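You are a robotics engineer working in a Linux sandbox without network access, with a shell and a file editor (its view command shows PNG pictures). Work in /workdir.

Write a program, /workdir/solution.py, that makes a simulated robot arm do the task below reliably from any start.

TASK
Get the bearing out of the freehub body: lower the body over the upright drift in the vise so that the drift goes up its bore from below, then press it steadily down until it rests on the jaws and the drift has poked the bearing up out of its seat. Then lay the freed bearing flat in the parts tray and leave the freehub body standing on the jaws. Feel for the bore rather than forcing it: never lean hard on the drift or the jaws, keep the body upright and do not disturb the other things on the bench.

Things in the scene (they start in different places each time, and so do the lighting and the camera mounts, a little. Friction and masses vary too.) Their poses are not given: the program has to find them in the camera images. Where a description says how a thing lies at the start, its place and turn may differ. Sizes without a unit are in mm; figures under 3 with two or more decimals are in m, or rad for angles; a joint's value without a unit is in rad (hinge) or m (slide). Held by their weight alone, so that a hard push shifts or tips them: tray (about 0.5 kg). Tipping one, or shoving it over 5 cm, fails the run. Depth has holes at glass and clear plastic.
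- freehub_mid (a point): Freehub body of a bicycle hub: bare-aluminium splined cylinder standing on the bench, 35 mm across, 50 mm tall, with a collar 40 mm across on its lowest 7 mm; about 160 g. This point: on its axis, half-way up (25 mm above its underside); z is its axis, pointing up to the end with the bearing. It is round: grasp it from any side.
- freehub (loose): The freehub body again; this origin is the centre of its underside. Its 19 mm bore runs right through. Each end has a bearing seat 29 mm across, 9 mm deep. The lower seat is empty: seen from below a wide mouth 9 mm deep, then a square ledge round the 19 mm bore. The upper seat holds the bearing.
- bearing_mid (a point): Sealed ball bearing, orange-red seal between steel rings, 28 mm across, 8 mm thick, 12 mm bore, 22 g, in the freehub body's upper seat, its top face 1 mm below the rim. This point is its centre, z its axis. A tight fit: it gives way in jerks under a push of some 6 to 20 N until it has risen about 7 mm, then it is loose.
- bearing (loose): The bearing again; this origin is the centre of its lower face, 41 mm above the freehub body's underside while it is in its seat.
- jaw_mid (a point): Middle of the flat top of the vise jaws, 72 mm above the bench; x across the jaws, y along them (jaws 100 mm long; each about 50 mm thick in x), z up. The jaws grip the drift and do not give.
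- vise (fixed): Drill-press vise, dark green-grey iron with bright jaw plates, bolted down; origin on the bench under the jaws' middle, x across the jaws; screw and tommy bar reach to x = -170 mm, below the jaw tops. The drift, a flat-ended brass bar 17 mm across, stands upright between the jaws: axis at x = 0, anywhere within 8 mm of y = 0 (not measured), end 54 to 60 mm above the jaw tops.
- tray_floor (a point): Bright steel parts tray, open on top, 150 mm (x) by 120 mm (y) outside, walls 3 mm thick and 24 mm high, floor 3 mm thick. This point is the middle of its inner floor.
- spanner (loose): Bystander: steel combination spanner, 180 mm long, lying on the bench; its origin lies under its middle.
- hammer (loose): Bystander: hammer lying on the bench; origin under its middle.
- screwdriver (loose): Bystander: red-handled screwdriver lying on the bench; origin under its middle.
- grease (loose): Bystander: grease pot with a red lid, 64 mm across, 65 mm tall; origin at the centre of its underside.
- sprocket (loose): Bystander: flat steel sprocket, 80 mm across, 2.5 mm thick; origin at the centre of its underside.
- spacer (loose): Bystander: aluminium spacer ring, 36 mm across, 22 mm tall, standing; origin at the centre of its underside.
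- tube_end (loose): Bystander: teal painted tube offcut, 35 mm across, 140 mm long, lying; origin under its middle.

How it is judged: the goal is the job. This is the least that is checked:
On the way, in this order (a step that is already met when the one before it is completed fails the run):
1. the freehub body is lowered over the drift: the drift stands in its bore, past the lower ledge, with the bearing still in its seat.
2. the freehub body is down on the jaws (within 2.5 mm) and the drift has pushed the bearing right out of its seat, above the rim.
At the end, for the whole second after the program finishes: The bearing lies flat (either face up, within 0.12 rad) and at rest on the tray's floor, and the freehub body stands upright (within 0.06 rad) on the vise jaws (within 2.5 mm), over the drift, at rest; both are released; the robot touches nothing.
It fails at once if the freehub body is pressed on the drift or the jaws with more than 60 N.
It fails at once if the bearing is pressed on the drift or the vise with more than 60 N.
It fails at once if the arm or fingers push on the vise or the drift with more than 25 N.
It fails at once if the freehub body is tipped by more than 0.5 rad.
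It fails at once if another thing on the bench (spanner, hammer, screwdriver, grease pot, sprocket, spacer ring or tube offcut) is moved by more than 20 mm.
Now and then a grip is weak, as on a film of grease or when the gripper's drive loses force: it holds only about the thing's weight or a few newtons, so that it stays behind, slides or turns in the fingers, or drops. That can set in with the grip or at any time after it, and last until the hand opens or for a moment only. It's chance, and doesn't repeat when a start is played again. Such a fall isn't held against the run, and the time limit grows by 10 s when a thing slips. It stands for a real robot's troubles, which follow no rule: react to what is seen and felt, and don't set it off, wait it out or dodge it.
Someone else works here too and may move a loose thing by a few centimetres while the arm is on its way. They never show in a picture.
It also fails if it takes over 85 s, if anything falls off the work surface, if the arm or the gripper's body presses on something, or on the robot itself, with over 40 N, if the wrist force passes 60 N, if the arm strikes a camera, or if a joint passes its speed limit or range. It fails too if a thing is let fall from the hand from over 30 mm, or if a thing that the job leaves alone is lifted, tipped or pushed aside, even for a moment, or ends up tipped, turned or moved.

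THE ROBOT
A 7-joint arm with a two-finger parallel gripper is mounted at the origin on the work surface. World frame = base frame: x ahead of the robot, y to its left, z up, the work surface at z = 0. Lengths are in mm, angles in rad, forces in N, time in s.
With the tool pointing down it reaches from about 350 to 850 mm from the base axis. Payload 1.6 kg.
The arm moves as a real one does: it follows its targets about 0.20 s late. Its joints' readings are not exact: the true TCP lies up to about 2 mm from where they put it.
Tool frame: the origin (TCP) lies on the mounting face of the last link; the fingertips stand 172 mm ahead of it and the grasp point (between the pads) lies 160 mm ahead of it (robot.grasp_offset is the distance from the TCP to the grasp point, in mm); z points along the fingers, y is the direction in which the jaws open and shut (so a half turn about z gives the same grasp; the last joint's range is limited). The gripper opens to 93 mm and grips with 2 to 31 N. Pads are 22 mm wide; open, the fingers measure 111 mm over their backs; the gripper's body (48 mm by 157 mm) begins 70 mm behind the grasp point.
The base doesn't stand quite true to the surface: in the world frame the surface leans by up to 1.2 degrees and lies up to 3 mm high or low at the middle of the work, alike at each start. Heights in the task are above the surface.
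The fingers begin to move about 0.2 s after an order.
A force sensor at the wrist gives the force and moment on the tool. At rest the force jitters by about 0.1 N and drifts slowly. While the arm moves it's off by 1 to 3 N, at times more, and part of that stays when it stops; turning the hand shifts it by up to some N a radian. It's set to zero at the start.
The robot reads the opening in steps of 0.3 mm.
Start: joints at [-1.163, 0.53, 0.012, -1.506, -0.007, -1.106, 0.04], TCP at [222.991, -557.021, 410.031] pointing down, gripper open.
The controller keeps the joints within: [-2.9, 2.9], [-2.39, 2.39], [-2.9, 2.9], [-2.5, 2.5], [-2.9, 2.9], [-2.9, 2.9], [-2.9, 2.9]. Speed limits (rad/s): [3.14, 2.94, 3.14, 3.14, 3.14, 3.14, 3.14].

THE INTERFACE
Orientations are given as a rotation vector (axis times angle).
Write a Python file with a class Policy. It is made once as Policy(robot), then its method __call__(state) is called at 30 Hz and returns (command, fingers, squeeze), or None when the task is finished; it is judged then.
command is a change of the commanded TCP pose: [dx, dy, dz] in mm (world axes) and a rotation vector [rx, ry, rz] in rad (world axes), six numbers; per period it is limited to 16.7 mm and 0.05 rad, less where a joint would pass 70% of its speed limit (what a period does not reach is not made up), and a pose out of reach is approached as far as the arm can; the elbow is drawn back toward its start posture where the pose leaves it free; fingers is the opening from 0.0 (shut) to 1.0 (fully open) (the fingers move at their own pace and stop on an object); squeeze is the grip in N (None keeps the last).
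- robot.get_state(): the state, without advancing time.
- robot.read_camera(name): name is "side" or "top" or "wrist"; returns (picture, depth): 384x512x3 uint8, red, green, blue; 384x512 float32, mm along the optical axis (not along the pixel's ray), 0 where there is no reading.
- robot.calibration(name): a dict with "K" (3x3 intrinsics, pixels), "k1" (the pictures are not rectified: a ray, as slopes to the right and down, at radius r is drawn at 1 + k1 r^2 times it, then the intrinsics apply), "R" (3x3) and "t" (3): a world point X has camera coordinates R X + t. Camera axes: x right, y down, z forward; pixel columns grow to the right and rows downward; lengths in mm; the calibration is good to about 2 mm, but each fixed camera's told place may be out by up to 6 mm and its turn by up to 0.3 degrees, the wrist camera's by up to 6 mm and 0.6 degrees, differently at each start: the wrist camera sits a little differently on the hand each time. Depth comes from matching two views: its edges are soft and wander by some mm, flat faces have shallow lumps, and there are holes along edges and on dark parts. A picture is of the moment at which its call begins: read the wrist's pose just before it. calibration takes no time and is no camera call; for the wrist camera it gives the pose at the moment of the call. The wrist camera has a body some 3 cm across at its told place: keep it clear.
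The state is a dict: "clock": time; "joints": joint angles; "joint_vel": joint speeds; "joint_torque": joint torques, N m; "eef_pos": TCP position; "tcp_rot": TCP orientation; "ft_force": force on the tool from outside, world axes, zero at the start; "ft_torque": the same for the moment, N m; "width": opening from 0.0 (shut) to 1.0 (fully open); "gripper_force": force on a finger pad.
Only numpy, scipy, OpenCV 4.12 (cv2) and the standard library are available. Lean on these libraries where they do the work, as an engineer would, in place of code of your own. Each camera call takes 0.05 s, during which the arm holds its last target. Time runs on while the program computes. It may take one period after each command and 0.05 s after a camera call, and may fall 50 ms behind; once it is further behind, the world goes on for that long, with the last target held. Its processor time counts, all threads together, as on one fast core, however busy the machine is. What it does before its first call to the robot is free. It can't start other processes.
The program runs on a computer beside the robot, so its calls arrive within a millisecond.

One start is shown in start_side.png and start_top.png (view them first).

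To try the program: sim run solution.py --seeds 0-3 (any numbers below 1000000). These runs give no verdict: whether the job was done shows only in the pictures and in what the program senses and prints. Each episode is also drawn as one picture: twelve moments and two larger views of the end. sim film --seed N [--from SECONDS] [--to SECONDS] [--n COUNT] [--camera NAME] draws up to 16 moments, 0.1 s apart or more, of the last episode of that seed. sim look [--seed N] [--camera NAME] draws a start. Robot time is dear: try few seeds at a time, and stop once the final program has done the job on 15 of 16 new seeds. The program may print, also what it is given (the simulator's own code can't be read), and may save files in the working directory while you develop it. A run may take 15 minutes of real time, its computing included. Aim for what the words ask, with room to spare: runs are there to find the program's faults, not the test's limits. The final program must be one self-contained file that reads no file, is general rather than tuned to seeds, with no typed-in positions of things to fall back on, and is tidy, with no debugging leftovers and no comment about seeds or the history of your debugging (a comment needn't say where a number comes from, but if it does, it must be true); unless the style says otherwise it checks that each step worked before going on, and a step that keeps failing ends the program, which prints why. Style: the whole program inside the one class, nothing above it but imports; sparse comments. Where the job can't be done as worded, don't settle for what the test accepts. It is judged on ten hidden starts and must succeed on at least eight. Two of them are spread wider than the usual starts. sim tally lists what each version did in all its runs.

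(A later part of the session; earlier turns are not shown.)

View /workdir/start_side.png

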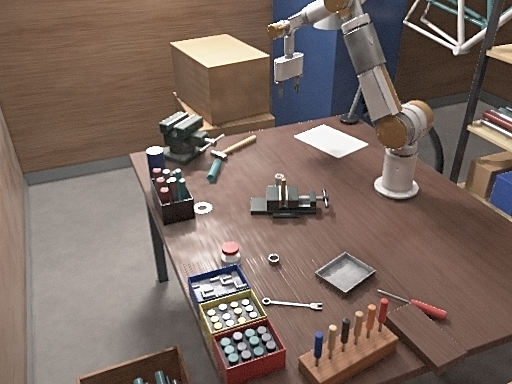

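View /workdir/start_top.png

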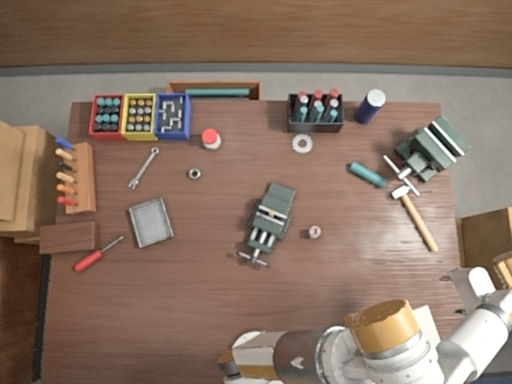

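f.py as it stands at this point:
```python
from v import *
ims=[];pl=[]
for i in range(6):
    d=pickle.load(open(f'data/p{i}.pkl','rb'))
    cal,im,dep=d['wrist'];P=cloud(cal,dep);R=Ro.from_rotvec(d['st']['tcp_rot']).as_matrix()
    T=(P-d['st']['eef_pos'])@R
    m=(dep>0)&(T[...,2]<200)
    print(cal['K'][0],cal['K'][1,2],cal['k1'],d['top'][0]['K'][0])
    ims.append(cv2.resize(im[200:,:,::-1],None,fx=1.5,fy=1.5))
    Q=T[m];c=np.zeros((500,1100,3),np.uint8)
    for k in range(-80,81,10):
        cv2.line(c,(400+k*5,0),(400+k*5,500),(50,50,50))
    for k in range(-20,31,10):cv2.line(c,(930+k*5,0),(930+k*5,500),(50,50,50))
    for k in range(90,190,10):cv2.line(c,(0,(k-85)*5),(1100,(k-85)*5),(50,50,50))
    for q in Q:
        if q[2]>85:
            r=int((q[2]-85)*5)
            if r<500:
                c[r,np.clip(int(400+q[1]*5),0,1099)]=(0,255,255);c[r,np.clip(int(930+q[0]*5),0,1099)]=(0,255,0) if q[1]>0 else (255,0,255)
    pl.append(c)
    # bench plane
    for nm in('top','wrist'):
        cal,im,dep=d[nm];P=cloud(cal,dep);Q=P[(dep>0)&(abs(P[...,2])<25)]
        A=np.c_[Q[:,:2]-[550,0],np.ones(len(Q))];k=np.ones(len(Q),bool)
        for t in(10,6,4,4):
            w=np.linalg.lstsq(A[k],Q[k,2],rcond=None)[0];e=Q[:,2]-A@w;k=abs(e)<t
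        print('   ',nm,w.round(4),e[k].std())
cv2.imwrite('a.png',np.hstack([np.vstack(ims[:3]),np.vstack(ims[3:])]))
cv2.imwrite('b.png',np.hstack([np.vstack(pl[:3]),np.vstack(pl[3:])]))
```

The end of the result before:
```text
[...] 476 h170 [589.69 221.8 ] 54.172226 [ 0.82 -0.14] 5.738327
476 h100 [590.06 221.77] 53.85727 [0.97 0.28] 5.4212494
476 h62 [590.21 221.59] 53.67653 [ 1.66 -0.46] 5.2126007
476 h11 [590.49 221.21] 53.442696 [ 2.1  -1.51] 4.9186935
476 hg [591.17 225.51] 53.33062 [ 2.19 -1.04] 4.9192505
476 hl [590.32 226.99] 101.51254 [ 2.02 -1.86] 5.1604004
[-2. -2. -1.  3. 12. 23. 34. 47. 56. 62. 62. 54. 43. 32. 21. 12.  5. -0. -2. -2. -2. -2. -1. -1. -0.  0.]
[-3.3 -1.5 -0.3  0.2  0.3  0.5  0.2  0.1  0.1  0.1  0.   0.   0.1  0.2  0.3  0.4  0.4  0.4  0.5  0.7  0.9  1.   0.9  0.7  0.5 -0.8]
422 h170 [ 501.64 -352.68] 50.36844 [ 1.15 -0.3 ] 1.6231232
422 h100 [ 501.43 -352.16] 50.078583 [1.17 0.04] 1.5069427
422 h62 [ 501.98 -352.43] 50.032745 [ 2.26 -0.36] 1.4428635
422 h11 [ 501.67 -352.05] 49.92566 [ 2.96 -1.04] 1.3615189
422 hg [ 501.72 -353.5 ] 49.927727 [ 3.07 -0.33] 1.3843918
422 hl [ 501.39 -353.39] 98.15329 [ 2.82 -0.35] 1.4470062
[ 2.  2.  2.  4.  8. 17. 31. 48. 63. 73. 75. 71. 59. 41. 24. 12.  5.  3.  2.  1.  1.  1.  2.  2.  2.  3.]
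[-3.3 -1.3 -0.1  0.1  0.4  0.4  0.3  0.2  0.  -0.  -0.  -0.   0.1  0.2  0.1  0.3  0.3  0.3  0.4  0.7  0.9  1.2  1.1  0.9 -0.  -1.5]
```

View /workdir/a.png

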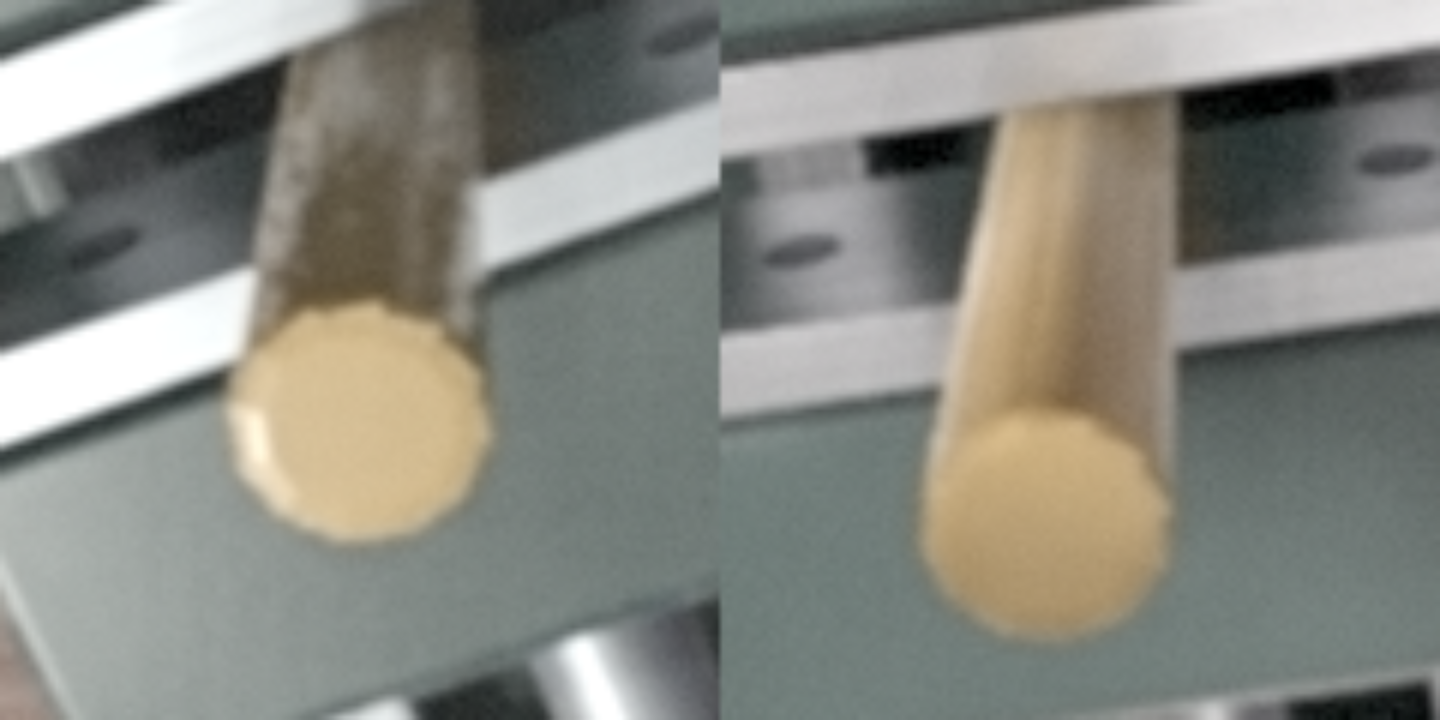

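```bash
cd /workdir; cat > solution.py <<'E'
from types import SimpleNamespace

import cv2
import numpy as np
from scipy import ndimage
from scipy.spatial.transform import Rotation


class Policy:
    """Presses the bearing out of the freehub body over the drift and lays it in the tray.

    Positions are in mm in a frame levelled to the bench; the hand is steered by its fingertips.
    A part's place is the centre of the bearing's upper face, found by its red seal.
    """

    class Failure(Exception):
        pass

    DT = 1 / 30
    UP = np.array([0.0, 0.0, 1.0])
    TIP, OPENING = 172.0, 93.0
    PAD_FRONT, PAD_ROOT = 11.0, 127.6  # tool x of the fingers' front, tool z of the pads' upper edge
    HUB_WIDTH, HUB_SEAL, HUB_LEDGE, HUB_SEAT = 35.0, 49.0, 9.0, 41.0
    HUB_GRIP = 9.5  # fingertips just above the collar, which backs up the grip in the press
    BEARING_WIDTH, BEARING_HEIGHT, BEARING_GRIP = 28.0, 8.0, 0.8
    SEAL_RADIUS, DRIFT_RADIUS = 9.7, 8.5
    TRAVEL = 170.0
    TRIES = 4

    def __init__(self, robot):
        self.robot = robot
        self.rays = {}
        self.axes, self.origin = np.eye(3), np.zeros(3)
        self.camera_shift = np.zeros(3)
        self.gap, self.squeeze = self.OPENING, 31.0
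        self.steps = self.run()

    def __call__(self, state):
        self.state = state
        try:
            return next(self.steps), self.gap / self.OPENING, self.squeeze
        except StopIteration:
            print("Done: the bearing is in the tray and the freehub body stands on the jaws.")
        except self.Failure as reason:
            print(f"Stopped: {reason}.")
        return None

    # The job

    def run(self):
        self.level()
        self.calibrate_wrist()
        self.tip, self.rot = self.pose()
        drift, hub, self.tray = self.survey()
        yield from self.measure_drift(drift)
        bearing = yield from self.free_bearing(hub)
        yield from self.deliver_bearing(bearing)

    def measure_drift(self, guess):
        yield from self.travel(np.r_[guess, self.TRAVEL], self.down(0))
        yield from self.wait(0.3)
        self.drift, self.jaws = self.find_drift(self.look(), guess)
        yield from self.move(self.drift - 18 * self.UP)
        yield from self.wait(0.4)
        self.drift, self.jaws = self.find_drift(self.look(), self.drift[:2])

    def free_bearing(self, hub):
        for _ in range(self.TRIES + 1):
            hub, view = yield from self.locate(hub, "freehub body")
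            if self.on_drift(hub) and self.rim_height(view) < self.jaws + 52.5:
                return hub, view
            threaded = self.on_drift(hub) and hub[2] < self.drift[2] + 12
            hub, held = yield from self.grasp(hub, view, self.HUB_WIDTH, self.HUB_SEAL - self.HUB_GRIP)
            if held and not threaded:
                threaded = yield from self.thread_hub()
                hub = self.held_at()
            if held and threaded:
                yield from self.press_hub()
                hub = self.drift + self.BEARING_HEIGHT * self.UP
            yield from self.release()
        raise self.Failure("the freehub body could not be pressed down over the drift")

    def thread_hub(self):
        """Carries the held body to the drift and feels its way past the ledge."""
        yield from self.move(self.tip + 6 * self.UP)
        yield from self.wait(0.3)
        if not self.check_grip(3):
            return False
        clear = self.drift[2] + self.HUB_GRIP + 22
        for goal in (np.r_[self.tip[:2], clear], np.r_[self.drift[:2], clear]):
            if not (yield from self.carry(goal, self.down(0) if goal[0] == self.drift[0] else None)):
                return False
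        yield from self.wait(0.3)
        if not self.check_grip(18):
            return False
        aim = self.drift.copy()
        yield from self.move(aim + (self.HUB_SEAL + 3) * self.UP - self.rot @ self.hold)
        for _ in range(10):
            yield from self.settle()
            if not self.check_grip(25):
                return False
            mouth = aim + self.HUB_SEAL * self.UP - self.rot @ self.hold
            yield from self.move(np.r_[mouth[:2], self.tip[2]])
            yield from self.settle()
            yield from self.tare()
            if not (yield from self.feel_down(mouth[2] - self.HUB_LEDGE - 3, 6, 3)):
                return True
            aim[:2] += 1.1 * (yield from self.contact_side())
            yield from self.move(np.r_[self.tip[:2], self.pose()[0][2] + 2.5])
        raise self.Failure("the drift did not find the bore")

    def press_hub(self):
        base = self.jaws + self.HUB_SEAL - (self.rot @ self.hold)[2]
        seat = base + self.drift[2] - self.jaws - self.HUB_SEAT
        yield from self.feel_down(seat + 5, 14, 12, give=True)
        stuck = yield from self.feel_down(base + 1.5, 4, 34, give=True)
        if not stuck:
            yield from self.feel_down(max(base - 4, self.jaws + 3), 3, 7, give=True)
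        yield from self.wait(0.3)
        yield from self.move(np.r_[self.tip[:2], self.pose()[0][2] - 0.6])

    def deliver_bearing(self, sighting):
        bearing, view = sighting
        for _ in range(self.TRIES):
            bearing, held = yield from self.grasp(bearing, view, self.BEARING_WIDTH,
                                                  self.BEARING_HEIGHT - self.BEARING_GRIP)
            if held:
                yield from self.lay_in_tray()
                bearing = self.held_at()
            yield from self.release()
            bearing, view = yield from self.locate(bearing, "bearing")
            if self.in_tray(view, bearing):
                yield from self.move(np.r_[self.tip[:2], self.TRAVEL])
                return
        raise self.Failure("the bearing could not be laid in the tray")

    def lay_in_tray(self):
        yield from self.move(self.tip + 6 * self.UP)
        yield from self.wait(0.3)
        if not self.check_grip(3):
            return
        for goal, rot in ((self.tip[:2], None), (self.tray, self.down(0))):
            if not (yield from self.carry(np.r_[goal, self.TRAVEL], rot)):
                return
        for height in (80, 36):
            yield from self.wait(0.3)
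            floor = self.find_tray(self.look())
            if not (yield from self.carry(np.r_[self.tray, floor + height])):
                return
        yield from self.wait(0.2)
        self.check_grip(10)
        rest = floor + max(self.BEARING_HEIGHT - (self.rot @ self.hold)[2], 0)
        if (yield from self.carry(np.r_[self.tray, rest + 4])):
            yield from self.wait(0.3)
            yield from self.tare()
            yield from self.feel_down(rest - 3, 4, 1.5)

    def locate(self, guess, name):
        """Finds the seal from close above, searching more widely if it is not where it was left."""
        heights = [guess[2], 10, 49, 80, 130]
        if np.linalg.norm(self.tip[:2] - guess[:2]) < 20 and self.tip[2] < guess[2] + 20:
            yield from self.move(np.r_[self.tip[:2], guess[2] + 16])
            yield from self.wait(0.3)
            view = self.look()
            part = self.find_seal(view, guess, 15, heights[:1])
            if part is not None:
                return part, view
        here = guess[:2]
        spots = [(here, self.TRAVEL), (here, 280), (self.drift[:2], 280), (self.tray, 280)]
        spots += [(here + step, 280) for step in ([0, 180], [150, 0], [0, -180], [-120, 0])]
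        for spot, height in spots:
            spot = spot * np.clip(np.linalg.norm(spot), 370, 740) / np.linalg.norm(spot)
            yield from self.travel(np.r_[spot, height], self.down(0))
            yield from self.wait(0.3)
            view = self.look()
            part = self.find_seal(view, spot, height, heights)
            if part is not None:
                return part, view
        raise self.Failure(f"the {name} is not to be seen upright anywhere near where it was")

    def grasp(self, part, view, width, depth):
        """Grips the part with the fingertips depth below its seal; returns its place and whether it is held."""
        self.gap = width + 24
        rot = self.down(self.free_yaw(view, part, width, part[2] - depth))
        for _ in range(self.TRIES):
            yield from self.travel(part + 16 * self.UP, rot)
            yield from self.wait(0.35)
            seen = self.find_seal(self.look(), part, 60, [part[2]])
            if seen is None:
                return part, False
            shift, part = np.linalg.norm(seen - part), seen
            if shift < 5:
                break
        goal = part - depth * self.UP
        yield from self.move(goal + 4 * self.UP, speed=90)
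        yield from self.wait(0.25)
        seen = self.find_seal(self.look(), part, 15, [part[2]])
        if seen is None or np.linalg.norm(seen - part) > 5:
            return part, False
        yield from self.tare()
        yield from self.move(np.r_[seen[:2], self.tip[2]])
        if (yield from self.feel_down(seen[2] - depth + 1.5, 7, 3)):
            return seen, False
        yield from self.move(seen - depth * self.UP)
        yield from self.settle()
        yield from self.tare()
        self.part_width = width
        for self.gap in np.linspace(self.gap, width - 3, 8):
            yield np.zeros(6)
        self.gap = 0.0
        yield from self.wait(0.45)
        tip, rot = self.pose()
        self.hold = (seen - tip) @ rot
        return seen, self.holding() and self.check_grip(4)

    def release(self):
        self.gap = max(self.gap, self.state["width"] * self.OPENING + 20, 50)
        yield from self.wait(0.5)

    def carry(self, tip, rot=None):
        for command in self.move(tip, rot, speed=300):
            if not self.holding():
                return False
            yield command
        return True

    def holding(self):
        return abs(self.state["width"] * self.OPENING - self.part_width) < 3

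    def held_at(self):
        tip, rot = self.pose()
        return tip + rot @ self.hold

    def check_grip(self, slip):
        """Measures where the part sits in the hand; false if it is gone or has slid by more than slip."""
        view, expected = self.look(), self.held_at()
        seen = self.find_seal(view, expected, 20, [expected[2], expected[2] - 20])
        if seen is None or not self.holding():
            return False
        self.hold = (seen - view.tip) @ view.rot
        return np.linalg.norm(seen - expected) < slip

    def on_drift(self, part):
        return np.linalg.norm(part[:2] - self.drift[:2]) < 7

    def in_tray(self, view, bearing):
        if np.linalg.norm(bearing[:2] - self.tray) > 85:
            return False
        points = view.points.reshape(-1, 3)
        around = points[abs(np.linalg.norm(points[:, :2] - bearing[:2], axis=1) - 22) < 3, 2]
        x, y = abs((bearing[:2] - self.tray) @ self.down(self.tray_yaw)[:2, :2])
        return x < 66 and y < 51 and abs(bearing[2] - np.percentile(around, 30) - self.BEARING_HEIGHT) < 2

    # Motion and touch

    def pose(self, state=None):
        state = state or self.state
        rot = self.axes.T @ Rotation.from_rotvec(state["tcp_rot"]).as_matrix()
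        return (state["eef_pos"] - self.origin) @ self.axes + self.TIP * rot[:, 2], rot

    def wrench(self):
        return np.array([self.state["ft_force"], self.state["ft_torque"] * 1000]) @ self.axes

    @staticmethod
    def down(yaw):
        c, s = np.cos(yaw), np.sin(yaw)
        return np.array([[c, s, 0], [s, -c, 0], [0, 0, -1.0]])

    def command(self, tip, rot=None):
        rot = self.rot if rot is None else rot
        shift = tip - self.tip - self.TIP * (rot[:, 2] - self.rot[:, 2])
        turn = Rotation.from_matrix(rot @ self.rot.T).as_rotvec()
        self.tip, self.rot = np.array(tip, float), rot
        return np.r_[self.axes @ shift, self.axes @ turn]

    def wait(self, seconds):
        for _ in range(round(seconds / self.DT)):
            yield np.zeros(6)

    def move(self, tip, rot=None, speed=400.0):
        start, first = self.tip, self.rot
        turn = Rotation.from_matrix((first if rot is None else rot) @ first.T).as_rotvec()
        way = np.linalg.norm(tip - start)
        seconds = max(np.pi / 2 * max(way / speed, np.linalg.norm(turn) / 1.2), np.sqrt(way / 200))
        count = int(seconds / self.DT) + 1
        for s in (1 - np.cos(np.pi * np.arange(1, count + 1) / count)) / 2:
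            yield self.command(start + s * (tip - start), Rotation.from_rotvec(s * turn).as_matrix() @ first)

    def travel(self, tip, rot):
        """Moves by way of a safe height unless the goal is straight above or below."""
        turned = not np.allclose(rot, self.rot, atol=0.05)
        if np.linalg.norm(tip[:2] - self.tip[:2]) > 8 or turned:
            near = np.linalg.norm(tip[:2] - self.tip[:2]) < 50 and not turned
            height = tip[2] if near else max(tip[2], self.TRAVEL)
            if self.tip[2] < height:
                yield from self.move(np.r_[self.tip[:2], height])
            yield from self.move(np.r_[tip[:2], max(height, min(self.tip[2], self.TRAVEL))], rot)
        yield from self.move(tip, rot)

    def settle(self):
        """Waits out the lag, then trims away what joint friction leaves of the error."""
        yield from self.wait(0.25)
        for _ in range(15):
            tip, rot = self.pose()
            if np.linalg.norm(self.tip - tip) < 0.25:
                return
            turn = Rotation.from_matrix(self.rot @ rot.T).as_rotvec()
            shift = self.tip - tip - self.TIP * (self.rot[:, 2] - rot[:, 2])
            yield 0.1 * np.r_[self.axes @ shift, self.axes @ turn]

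    def mean_wrench(self, count):
        readings = []
        for _ in range(count):
            yield np.zeros(6)
            readings.append(self.wrench())
        return np.mean(readings, 0)

    def tare(self):
        self.zero = yield from self.mean_wrench(5)

    def feel_down(self, floor, speed, limit, give=False):
        """Descends to floor, or until the push passes limit (then true); give yields to side loads."""
        while (tip := self.pose()[0])[2] > floor:
            force = (self.wrench() - self.zero)[0]
            if force[2] > limit or tip[2] - self.tip[2] > 8:
                return True
            step, trim = -speed * self.DT * self.UP, np.zeros(3)
            if give:
                step[:2] = 0.008 * (force[:2] - np.clip(force[:2], -1, 1))
            else:
                trim[:2] = 0.05 * (self.tip - tip)[:2]
            yield self.command(self.tip + step) + np.r_[self.axes @ trim, 0, 0, 0]
        return False

    def contact_side(self):
        """The direction from the body's axis to where the drift bears on the ledge."""
        yield from self.wait(0.25)
        force, moment = (yield from self.mean_wrench(8)) - self.zero
        lever = self.TIP + self.pose()[0][2] - self.drift[2]
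        contact = np.array([-moment[1] - lever * force[0], moment[0] - lever * force[1]]) / max(force[2], 1)
        side = contact - (self.rot @ self.hold)[:2]
        return side / np.linalg.norm(side)

    # Sight

    def look(self, name="wrist"):
        tip, rot = self.pose(self.robot.get_state())
        cal = self.robot.calibration(name)
        picture, depth = self.robot.read_camera(name)
        if name not in self.rays:
            v, u = np.indices(depth.shape, dtype=np.float32)
            slopes = cv2.undistortPoints(np.dstack([u, v]).reshape(-1, 1, 2), cal["K"], np.array([cal["k1"], 0, 0, 0]))
            self.rays[name] = np.dstack([slopes.reshape(*depth.shape, 2), np.ones_like(u)])
        eye = (-cal["t"] @ cal["R"] - self.origin) @ self.axes
        if name == "wrist":
            eye += rot @ self.camera_shift
        turn = cal["R"] @ self.axes
        rays = self.rays[name] @ turn.astype(np.float32)
        points = eye.astype(np.float32) + rays * np.where(depth > 0, depth, np.nan)[..., None]
        return SimpleNamespace(picture=picture.astype(np.float32), points=points, eye=eye, turn=turn,
                               K=cal["K"], k1=cal["k1"], tip=tip, rot=rot)

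    def level(self):
        slopes = []
        for name in ("side", "top"):
            points = self.look(name).points[::3, ::3].reshape(-1, 3)
            points = points[(abs(points[:, 2]) < 30) & (np.hypot(points[:, 0], points[:, 1]) < 900)]
            rows = np.c_[points[:, :2], np.ones(len(points))]
            keep = np.ones(len(points), bool)
            for band in (10, 6, 4, 4):
                plane = np.linalg.lstsq(rows[keep], points[keep, 2], rcond=None)[0]
                keep = abs(points[:, 2] - rows @ plane) < band
            slopes.append(plane[:2])
        slope, centre = np.mean(slopes, 0), points[keep].mean(0)
        self.axes = Rotation.from_rotvec([slope[1], -slope[0], 0]).as_matrix()
        self.origin = (centre[2] - slope @ centre[:2]) * self.UP

    def mode(self, values, what):
        if len(values) < 20:
            raise self.Failure(f"{what} could not be seen")
        counts, edges = np.histogram(values, np.arange(values.min() - 1, values.max() + 1, 0.1))
        peak = edges[ndimage.gaussian_filter1d(counts * 1.0, 3.5).argmax()]
        for _ in range(3):
            peak = values[abs(values - peak) < 0.7].mean()
        return float(peak)

    def calibrate_wrist(self):
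        """Finds how far the wrist camera is from its told place by where it sees the open fingers."""
        tip, rot = self.pose()
        points = np.vstack([self.look().points[192:].reshape(-1, 3) for _ in range(2)])
        x, y, z = ((points - tip) @ rot + self.TIP * self.UP).T
        near = (abs(x) < 25) & (abs(y) < 70) & (z > 100) & (z < 175)
        x, y, z = x[near], y[near], z[near]
        corners = []
        for side in (1, -1):
            own = side * y > 0
            pad = self.mode(y[own & (z > 138) & (z < 158)], "a pad")
            shank = self.mode(y[own & (z > 103) & (z < 118)], "a finger")
            front = self.mode(x[(abs(side * (y - shank) - 2.7) < 1.2) & (z > 115) & (z < 150)], "a finger")
            edge = (abs(y - (pad + shank) / 2) < 0.7) & (x < front - 3) & (abs(z - self.PAD_ROOT) < 11)
            corners.append([front, pad, self.mode(z[edge], "a pad's edge")])
        self.camera_shift = [self.PAD_FRONT, 0, self.PAD_ROOT] - np.mean(corners, 0)

    @staticmethod
    def height_map(points, corner, shape, cell):
        i, j = np.rint((points[:, :2] - corner) / cell).astype(int).T
        inside = (i >= 0) & (i < shape[0]) & (j >= 0) & (j < shape[1])
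        heights = np.full(shape, -np.inf, np.float32)
        np.maximum.at(heights, (i[inside], j[inside]), points[inside, 2])
        nearest = ndimage.distance_transform_edt(np.isinf(heights), return_distances=False, return_indices=True)
        return heights[tuple(nearest)]

    @staticmethod
    def match(heights, cell, shape, yaws):
        """The best fit of shape(x, y) to a height map: score, offset from the map's corner, yaw."""
        half = round(95 / cell)
        u, v = np.mgrid[-half:half + 1, -half:half + 1] * cell
        fits = []
        for yaw in yaws:
            c, s = np.cos(yaw), np.sin(yaw)
            template = shape(c * u + s * v, c * v - s * u).astype(np.float32)
            _, score, _, (j, i) = cv2.minMaxLoc(cv2.matchTemplate(heights, template, cv2.TM_CCOEFF_NORMED))
            fits.append((score, cell * np.array([i + half, j + half]), yaw))
        return max(fits, key=lambda fit: fit[0])

    @staticmethod
    def tray_shape(x, y):
        return np.exp(-(np.maximum(abs(x) - 73.5, abs(y) - 58.5) / 5) ** 2)

    @staticmethod
    def vise_shape(x, y):
        return np.select([np.hypot(x, y) < 9, (abs(x) < 60) & (abs(y) < 50), abs(y) < 45], [125, 72, 25])

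    def survey(self):
        """Rough places of the drift, the freehub body and the tray from the top camera."""
        view, corner, cell = self.look("top"), np.array([90.0, -720.0]), 3.0
        low = view.points[..., 2] < 200
        self.scene, colours = view.points[low], view.picture[low]
        heights = self.height_map(self.scene, corner, (280, 480), cell)
        score, drift, _ = self.match(np.clip(heights, 0, 130), cell, self.vise_shape, np.arange(0, np.pi, 0.2))
        if score < 0.65:
            raise self.Failure("the vise was not found")
        score, tray, self.tray_yaw = self.match(np.clip(heights, -5, 20), cell, self.tray_shape,
                                                np.arange(0, np.pi, 0.1))
        if score < 0.35:
            raise self.Failure("the tray was not found")
        _, labels, stats, centres = cv2.connectedComponentsWithStats((heights > 30).astype(np.uint8))
        hubs = []
        for label in np.flatnonzero((stats[:, 4] > 50) & (stats[:, 4] < 260)):
            spot = corner + cell * centres[label][::-1]
            distance = np.linalg.norm(self.scene[:, :2] - spot, axis=1)
            top, around = (distance < 14) & (self.scene[:, 2] > 25), abs(distance - 38) < 6
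            if top.sum() > 8 and around.any() and 330 < np.linalg.norm(spot) < 860:
                misfit = abs(np.percentile(heights[labels == label], 80) - 47) / 4
                misfit += 6 * np.mean(self.scene[around, 2] > 15)
                misfit += max(0, 15 - np.mean(colours[top, 0] - colours[top, 1])) / 5
                hubs.append((misfit, *spot))
        if not hubs or min(hubs)[0] > 5:
            raise self.Failure("the freehub body was not found")
        return corner + drift, np.r_[min(hubs)[1:], self.HUB_SEAL], corner + tray

    def find_tray(self, view):
        """Updates the tray's place and returns the height of its floor."""
        points = view.points[::2, ::2].reshape(-1, 3)
        points = points[points[:, 2] < min(60, view.tip[2] - 15)]
        corner, cell = self.tray - 180, 2.0
        heights = self.height_map(points, corner, (181, 181), cell)
        heights = np.clip(heights - np.median(points[:, 2]), -3, 20)
        score, offset, yaw = self.match(heights, cell, self.tray_shape, self.tray_yaw + np.arange(-0.5, 0.51, 0.05))
        if score < 0.4:
            raise self.Failure("the tray is no longer to be seen")
        self.tray, self.tray_yaw = corner + offset, yaw
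        return self.mode(points[np.linalg.norm(points[:, :2] - self.tray, axis=1) < 35, 2], "the tray's floor")

    @staticmethod
    def flatten(view, image, centre, reach, cell):
        """Resamples the image onto a level square about centre; also returns the samples' offsets."""
        half = round(reach / cell)
        x, y = np.mgrid[-half:half + 1, -half:half + 1] * cell
        ray = (np.dstack([x, y, 0 * x]) + (centre - view.eye)) @ view.turn.T
        slopes = np.clip(ray[..., :2] / np.maximum(ray[..., 2:], 1), -1.5, 1.5)
        slopes *= 1 + view.k1 * (slopes ** 2).sum(2, keepdims=True)
        pixels = slopes * np.diag(view.K)[:2] + view.K[:2, 2]
        return cv2.remap(image, pixels.astype(np.float32), None, cv2.INTER_LINEAR), x, y

    def match_seal(self, view, redness, centre, reach, cell):
        half = round(14 / cell)
        radius = np.hypot(*np.mgrid[-half:half + 1, -half:half + 1]) * cell
        ring = np.exp(-((radius - self.SEAL_RADIUS) / 2) ** 2).astype(np.float32)
        flat, x, y = self.flatten(view, redness, centre, reach + 14, cell)
        disc = (radius <= 14).astype(np.float32)
        ring = (ring - ring[disc > 0].mean()) * disc
        ring /= np.linalg.norm(ring)
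        total, squares = (cv2.matchTemplate(f, disc, cv2.TM_CCORR) for f in (flat, flat ** 2))
        spread = np.maximum(squares - total ** 2 / disc.sum(), 0) + 9 * disc.sum()
        _, score, _, (j, i) = cv2.minMaxLoc(cv2.matchTemplate(flat, ring, cv2.TM_CCORR) / np.sqrt(spread))
        return score, centre + [x[i + half, 0], y[0, j + half], 0]

    def find_seal(self, view, guess, reach, heights):
        redness = view.picture[..., 0] - view.picture[..., 1]
        fits = [self.match_seal(view, redness, np.r_[guess[:2], z], reach, 1.0 if reach < 100 else 1.5)
                for z in heights if z < view.eye[2] - 80]
        score, centre = max(fits, key=lambda fit: fit[0])
        for _ in range(2):
            flat, x, y = self.flatten(view, view.points[..., 2].copy(), centre, 12, 0.5)
            seal = flat[(abs(np.hypot(x, y) - self.SEAL_RADIUS) < 1.2) & np.isfinite(flat)]
            if len(seal) < 20:
                return None
            centre = view.eye + (centre - view.eye) * (np.median(seal) - view.eye[2]) / (centre[2] - view.eye[2])
            score, centre = self.match_seal(view, redness, centre, 2, 0.2)
        return centre if score > 0.65 else None

    def find_drift(self, view, guess):
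        """The centre of the drift's end and the height of the jaws."""
        points = view.points.reshape(-1, 3)
        distance = np.linalg.norm(points[:, :2] - guess, axis=1)
        jaws = self.mode(points[(distance < 45) & (abs(points[:, 2] - 72) < 18), 2], "the jaws")
        end = points[(distance < 25) & (abs(points[:, 2] - jaws - 57) < 7)]
        height = self.mode(end[:, 2], "the drift's end")
        centre = np.r_[end[abs(end[:, 2] - height) < 1, :2].mean(0), height]
        # The shank shows on the camera's side, so only the rest of the outline is fitted.
        brass = view.picture[..., 0] - view.picture[..., 2]
        flat, x, y = self.flatten(view, brass, centre, 14, 0.1)
        u, v = x[30:-30, 30:-30], y[30:-30, 30:-30]
        radius, toward = np.hypot(u, v), (view.eye - centre)[:2]
        mask = (abs(radius - self.DRIFT_RADIUS) < 2.5) & (u * toward[0] + v * toward[1] < 2 * np.linalg.norm(toward))
        disc = np.tanh((self.DRIFT_RADIUS - radius) / 0.8).astype(np.float32)
        scores = cv2.matchTemplate(flat, disc, cv2.TM_CCOEFF_NORMED, mask=mask.astype(np.float32))
        _, score, _, (j, i) = cv2.minMaxLoc(scores)
        if score > 0.7:
            centre[:2] += 0.1 * (np.array([i, j]) - 30)
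        return centre, jaws

    def rim_height(self, view):
        """Height of the body's rim as it stands over the drift."""
        points = view.points.reshape(-1, 3)
        offset = points[:, :2] - self.drift[:2]
        radius, toward = np.linalg.norm(offset, axis=1), view.eye[:2] - self.drift[:2]
        wall = (abs(radius - 17) < 1.2) & (offset @ toward > 10 * np.linalg.norm(toward))
        if wall.sum() < 20:
            raise self.Failure("the freehub body does not show on the drift")
        return np.percentile(points[wall, 2], 92)

    def free_yaw(self, view, part, width, tip_height):
        """The turn of the hand, the smaller the better, that keeps fingers and gripper body clear."""
        local = view.points[::2, ::2].reshape(-1, 3)
        local = local[(local[:, 2] > tip_height + 2) & (local[:, 2] < view.tip[2] - 8), :2] - part[:2]
        local = local[np.linalg.norm(local, axis=1) > width / 2 + 7]
        tall = self.scene[self.scene[:, 2] > tip_height + 70, :2] - part[:2]
        yaws = np.linspace(-np.pi / 2, np.pi / 2, 13)
        costs = []
        for yaw in yaws:
            axes = self.down(yaw)[:2, :2]
            fingers = np.all(abs(local @ axes) < [16, self.gap / 2 + 15], axis=1).sum()
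            body = np.all(abs(tall @ axes) < [38, 95], axis=1).sum()
            costs.append(fingers + 5 * body + 3 * abs(yaw))
        return yaws[np.argmin(costs)]
E
cat > dbg.py <<'E'

import pickle,os,functools,inspect
np.set_printoptions(precision=2,suppress=True,linewidth=200)
Base=Policy
class Policy(Base):
    log=None
    def __call__(s,st):
        if s.log is None: s.log=[];s.n=0;s.tag='x';s.views=[]
        r=Base.__call__(s,st)
        if hasattr(s,'tip'): s.log.append(np.r_[st['clock'],s.tip,s.pose()[0],s.wrench().ravel(),st['width']*93,st['gripper_force']])
        if r is None or len(s.log)%150==0:
            np.save(f'logs/{s.tag}.npy',np.array(s.log))
        return r
    def survey(s):
        r=Base.survey(s);s.tag='%d_%d_%d'%(*r[0],r[1][1]);print('TAG',s.tag,r,s.camera_shift);return r
    def look(s,name='wrist'):
        v=Base.look(s,name)
        if name=='wrist' and s.tag!='x' and SAVE:
            pickle.dump(dict(vars(v),picture=v.picture.astype(np.uint8)),open(f'logs/{s.tag}_{s.state["clock"]:05.1f}.pkl','wb'))
        return v
    def match_seal(s,*a):
        r=Base.match_seal(s,*a);s.sc=r[0];return r
    def find_seal(s,*a):
        r=Base.find_seal(s,*a)
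        if V or r is None or s.sc<.85:print('%.1f'%s.state['clock'],' seal',r,'%.2f'%s.sc)
        return r
def wrap(n):
    f=getattr(Base,n)
    def show(s,a,r):
        if isinstance(r,tuple): r=[x for x in r if not isinstance(x,SimpleNamespace)]
        print('%.1f'%s.state['clock'],n,np.array([x for x in a if np.isscalar(x) and not isinstance(x,str)]),'->',r,'tip',s.pose()[0],'F',(s.wrench()-getattr(s,'zero',0))[0],'w%.1f g%.0f'%(s.state['width']*93,s.state['gripper_force']),getattr(s,'hold','') if n=='check_grip' else '')
    if inspect.isgeneratorfunction(f):
        def g(s,*a,**k):
            r=yield from f(s,*a,**k);show(s,a,r);return r
    else:
        def g(s,*a,**k):
            r=f(s,*a,**k);show(s,a,r);return r
    setattr(Base,n,g)
for n in 'find_drift find_tray rim_height check_grip feel_down contact_side grasp locate in_tray'.split():wrap(n)
V=False;SAVE=True
E
mkdir -p logs; cat > go.sh <<'E'
cat solution.py dbg.py $2 > dev.py; sim run dev.py --seeds $1
E
bash go.sh 0-1
```

```text
seed 0: ran (44.11 s, 0.09 s of it while the program computed)
  peaks (forces smoothed over 0.04 s; joint_speed as a share of its limit): {'wrist_N': 8.64, 'joint_speed': 0.32}
  printed:
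    TAG 627_-6_279 (array([627.,  -6.]), array([599.07, 279.82,  49.  ]), array([ 417., -348.])) [ 3.1  -1.73  2.82]
    3.4 find_drift [] -> [array([624.89,   2.6 , 129.86], dtype=float32), 70.05523681640625] tip [626.71  -7.16 170.69] F [-2.72 -1.17 -0.09] w93.1 g0 
    4.4 find_drift [] -> [array([625.38,   2.39, 129.55], dtype=float32), 69.92855072021484] tip [624.58   2.3  112.72] F [-2.43 -0.87 -0.11] w93.1 g0 
    6.6 locate [] -> [array([597.4 , 281.2 ,  46.95])] tip [599.45 278.04 170.43] F [-2.56 -1.05 -0.05] w93.1 g0 
    10.2 feel_down [8.41 7.   3.  ] -> False tip [597.81 279.61   8.22] F [0.16 0.2  0.18] w59.0 g0 
    11.6 check_grip [4] -> True tip [597.57 279.72   6.81] F [-0.31 -0.09 -0.1 ] w35.0 g31 [  0.13  -0.21 -39.58]
    11.6 grasp [35.  39.5] -> [array([597.77, 279.89,  46.41]), np.True_] tip [597.57 279.72   6.81] F [-0.31 -0.09 -0.1 ] w35.0 g31 
    12.2 check_grip [3] -> True tip [597.9  279.95  12.89] F [ 0.12  0.03 -2.68] w35.0 g31 [  0.16  -0.2  -39.62]
    14.9 check_grip [18] -> True tip [625.22   3.79 160.95] F [-0.45 -0.15 -2.75] w35.0 g31 [  0.14  -0.21 -39.6 ]
    15.5 check_grip [25] -> True tip [625.02   2.24 141.93] F [-0.47 -0.43 -2.7 ] w35.0 g31 [  0.14  -0.21 -39.6 ]
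    18.7 feel_down [126.95   6.     3.  ] -> False tip [625.22   2.17 126.9 ] F [-0.09  0.15  0.12] w35.0 g31 
    20.6 feel_down [102.95  14.    12.  ] -> False tip [625.24   2.18 102.7 ] F [0.23 0.05 0.08] w35.0 g31 
    25.6 feel_down [80.83  4.   34.  ] -> False tip [625.19   2.18  80.74] F [0.14 0.14 0.55] w35.0 g31 
    26.3 feel_down [75.33  3.    7.  ] -> True tip [625.4    2.16  79.08] F [-1.58  0.49  8.15] w35.0 g31 
    28.1 locate [] -> [array([624.04,   3.4 , 137.23])] tip [624.94   2.37 152.49] F [0.14 0.37 2.37] w55.0 g0 
    28.1 rim_height [] -> 120.386215 tip [624.94   2.37 152.49] F [0.14 0.37 2.37] w55.0 g0 
    32.0 feel_down [131.55   7.     3.  ] -> False tip [623.85   3.02 131.48] F [-0.16 -0.09  0.17] w51.9 g0 
    33.2 check_grip [4] -> True tip [623.98   3.03 130.08] F [0.07 0.01 0.01] w26.7 g31 [-0.04 -0.38 -7.14]
    33.2 grasp [28.   7.2] -> [array([623.84,   3.  , 137.25]), np.True_] tip [623.98   3.03 130.08] F [0.07 0.01 0.01] w26.7 g31 
    33.7 check_grip [3] -> True tip [624.01   2.99 135.99] F [-0.14  0.13 -0.19] w26.7 g31 [ 0.14 -0.48 -7.14]
    36.6 find_tray [] -> 1.0279046297073364 tip [ 417.8  -347.32  169.7 ] F [ 0.16  2.27 -0.59] w26.7 g31 
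    37.7 find_tray [] -> 0.8066036701202393 tip [ 415.23 -344.13   81.99] F [-0.04  2.13 -0.38] w26.7 g31 
    38.4 check_grip [10] -> True tip [ 414.26 -343.52   37.29] F [ 0.2   2.21 -0.34] w26.7 g31 [-0.25 -0.48 -7.16]
    40.7 feel_down [-1.35  4.    1.5 ] -> True tip [ 414.94 -343.96    1.06] F [-0.1   0.64  4.43] w26.7 g31 
    41.9 locate [] -> [array([ 414.72, -339.89,    8.28])] tip [ 415.02 -344.08   24.26] F [ 0.01 -0.12  0.28] w50.1 g0 
    41.9 in_tray [] -> True tip [ 415.02 -344.08   24.26] F [ 0.01 -0.12  0.28] w50.1 g0 
    Done: the bearing is in the tray and the freehub body stands on the jaws.
seed 1: ran (42.03 s, 0.07 s of it while the program computed)
  peaks (forces smoothed over 0.04 s; joint_speed as a share of its limit): {'wrist_N': 10.45, 'joint_speed': 0.32}
  printed:
    TAG 477_-48_227 (array([477., -48.]), array([585.75, 227.43,  49.  ]), array([ 600., -201.])) [2.06 4.42 2.25]
    2.9 find_drift [] -> [array([478.61, -57.15, 133.27], dtype=float32), 76.64004516601562] tip [476.61 -49.16 170.5 ] F [0.39 1.79 0.02] w93.1 g0 
    3.9 find_drift [] -> [array([478.95, -57.14, 132.99], dtype=float32), 76.35565948486328] tip [478.24 -57.2  116.28] F [0.42 1.89 0.08] w93.1 g0 
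    6.1 locate [] -> [array([589.41, 221.96,  53.16])] tip [585.39 226.09 170.38] F [0.61 1.52 0.03] w93.1 g0 
    9.3 feel_down [14.31  7.    3.  ] -> False tip [589.9  221.82  14.13] F [ 0.1   0.19 -0.06] w59.0 g0 
    10.8 check_grip [4] -> True tip [589.85 221.83  12.8 ] F [ 0.02 -0.09 -0.1 ] w35.3 g31 [ -0.05  -0.01 -39.53]
    10.8 grasp [35.  39.5] -> [array([589.78, 221.85,  52.31]), np.True_] tip [589.85 221.83  12.8 ] F [ 0.02 -0.09 -0.1 ] w35.3 g31 
    11.4 check_grip [3] -> True tip [589.91 221.89  18.72] F [ 0.17 -0.05 -2.  ] w35.3 g31 [ -0.08  -0.01 -39.48]
    14.2 check_grip [18] -> True tip [479.35 -56.1  164.4 ] F [ 0.16  0.13 -2.04] w35.3 g31 [ -0.02  -0.2  -39.56]
    14.9 check_grip [25] -> True tip [478.91 -57.56 145.38] F [ 0.22  0.01 -2.29] w35.3 g31 [ -0.02  -0.2  -39.56]
    18.2 feel_down [130.42   6.     3.  ] -> False tip [478.98 -57.36 130.34] F [0.02 0.13 0.2 ] w35.3 g31 
    20.1 feel_down [106.42  14.    12.  ] -> False tip [478.97 -57.38 106.14] F [-0.35 -0.13 -0.11] w35.3 g31 
    24.3 feel_down [87.29  4.   34.  ] -> False tip [478.96 -57.3   87.21] F [ 0.05 -0.03  0.31] w35.3 g31 
    25.1 feel_down [81.79  3.    7.  ] -> True tip [479.16 -57.49  85.34] F [-1.42  0.83  8.41] w35.3 g31 
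    26.9 locate [] -> [array([478.64, -57.52, 140.73])] tip [478.72 -57.3  155.98] F [-0.24  0.05  2.26] w55.3 g0 
    26.9 rim_height [] -> 126.764984 tip [478.72 -57.3  155.98] F [-0.24  0.05  2.26] w55.3 g0 
    30.7 feel_down [135.04   7.     3.  ] -> False tip [478.89 -57.75 134.93] F [ 0.15  0.2  -0.07] w51.9 g0 
    31.9 check_grip [4] -> True tip [478.99 -57.72 133.55] F [-0.31 -0.07  0.05] w26.7 g31 [-0.11 -0.14 -7.11]
    31.9 grasp [28.   7.2] -> [array([478.84, -57.72, 140.74]), np.True_] tip [478.99 -57.72 133.55] F [-0.31 -0.07  0.05] w26.7 g31 
    32.4 check_grip [3] -> True tip [479.08 -57.73 139.5 ] F [-0.21  0.15 -0.18] w26.7 g31 [ 0.07 -0.24 -7.13]
    34.6 find_tray [] -> 8.903982162475586 tip [ 599.57 -200.3   169.15] F [ 0.94 -1.19 -0.05] w26.7 g31 
    35.6 find_tray [] -> 8.555891990661621 tip [ 600.2  -205.08   89.68] F [ 0.9  -1.12 -0.11] w26.7 g31 
    36.3 check_grip [10] -> True tip [ 599.26 -206.79   44.88] F [ 0.9  -1.36 -0.35] w26.7 g31 [-0.36 -0.05 -7.07]
    38.7 feel_down [6.49 4.   1.5 ] -> True tip [ 599.95 -207.      8.61] F [-0.5   0.62  4.02] w26.7 g31 
    39.8 locate [] -> [array([ 600.46, -209.77,   15.84])] tip [ 600.19 -207.01   31.75] F [-0.12  0.19  0.05] w50.1 g0 
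    39.8 in_tray [] -> True tip [ 600.19 -207.01   31.75] F [-0.12  0.19  0.05] w50.1 g0 
    Done: the bearing is in the tray and the freehub body stands on the jaws.
seed 0 drawn, picture: /workdir/pics/film_24_0.png
seed 1 drawn, picture: /workdir/pics/film_24_1.png
2 run
```

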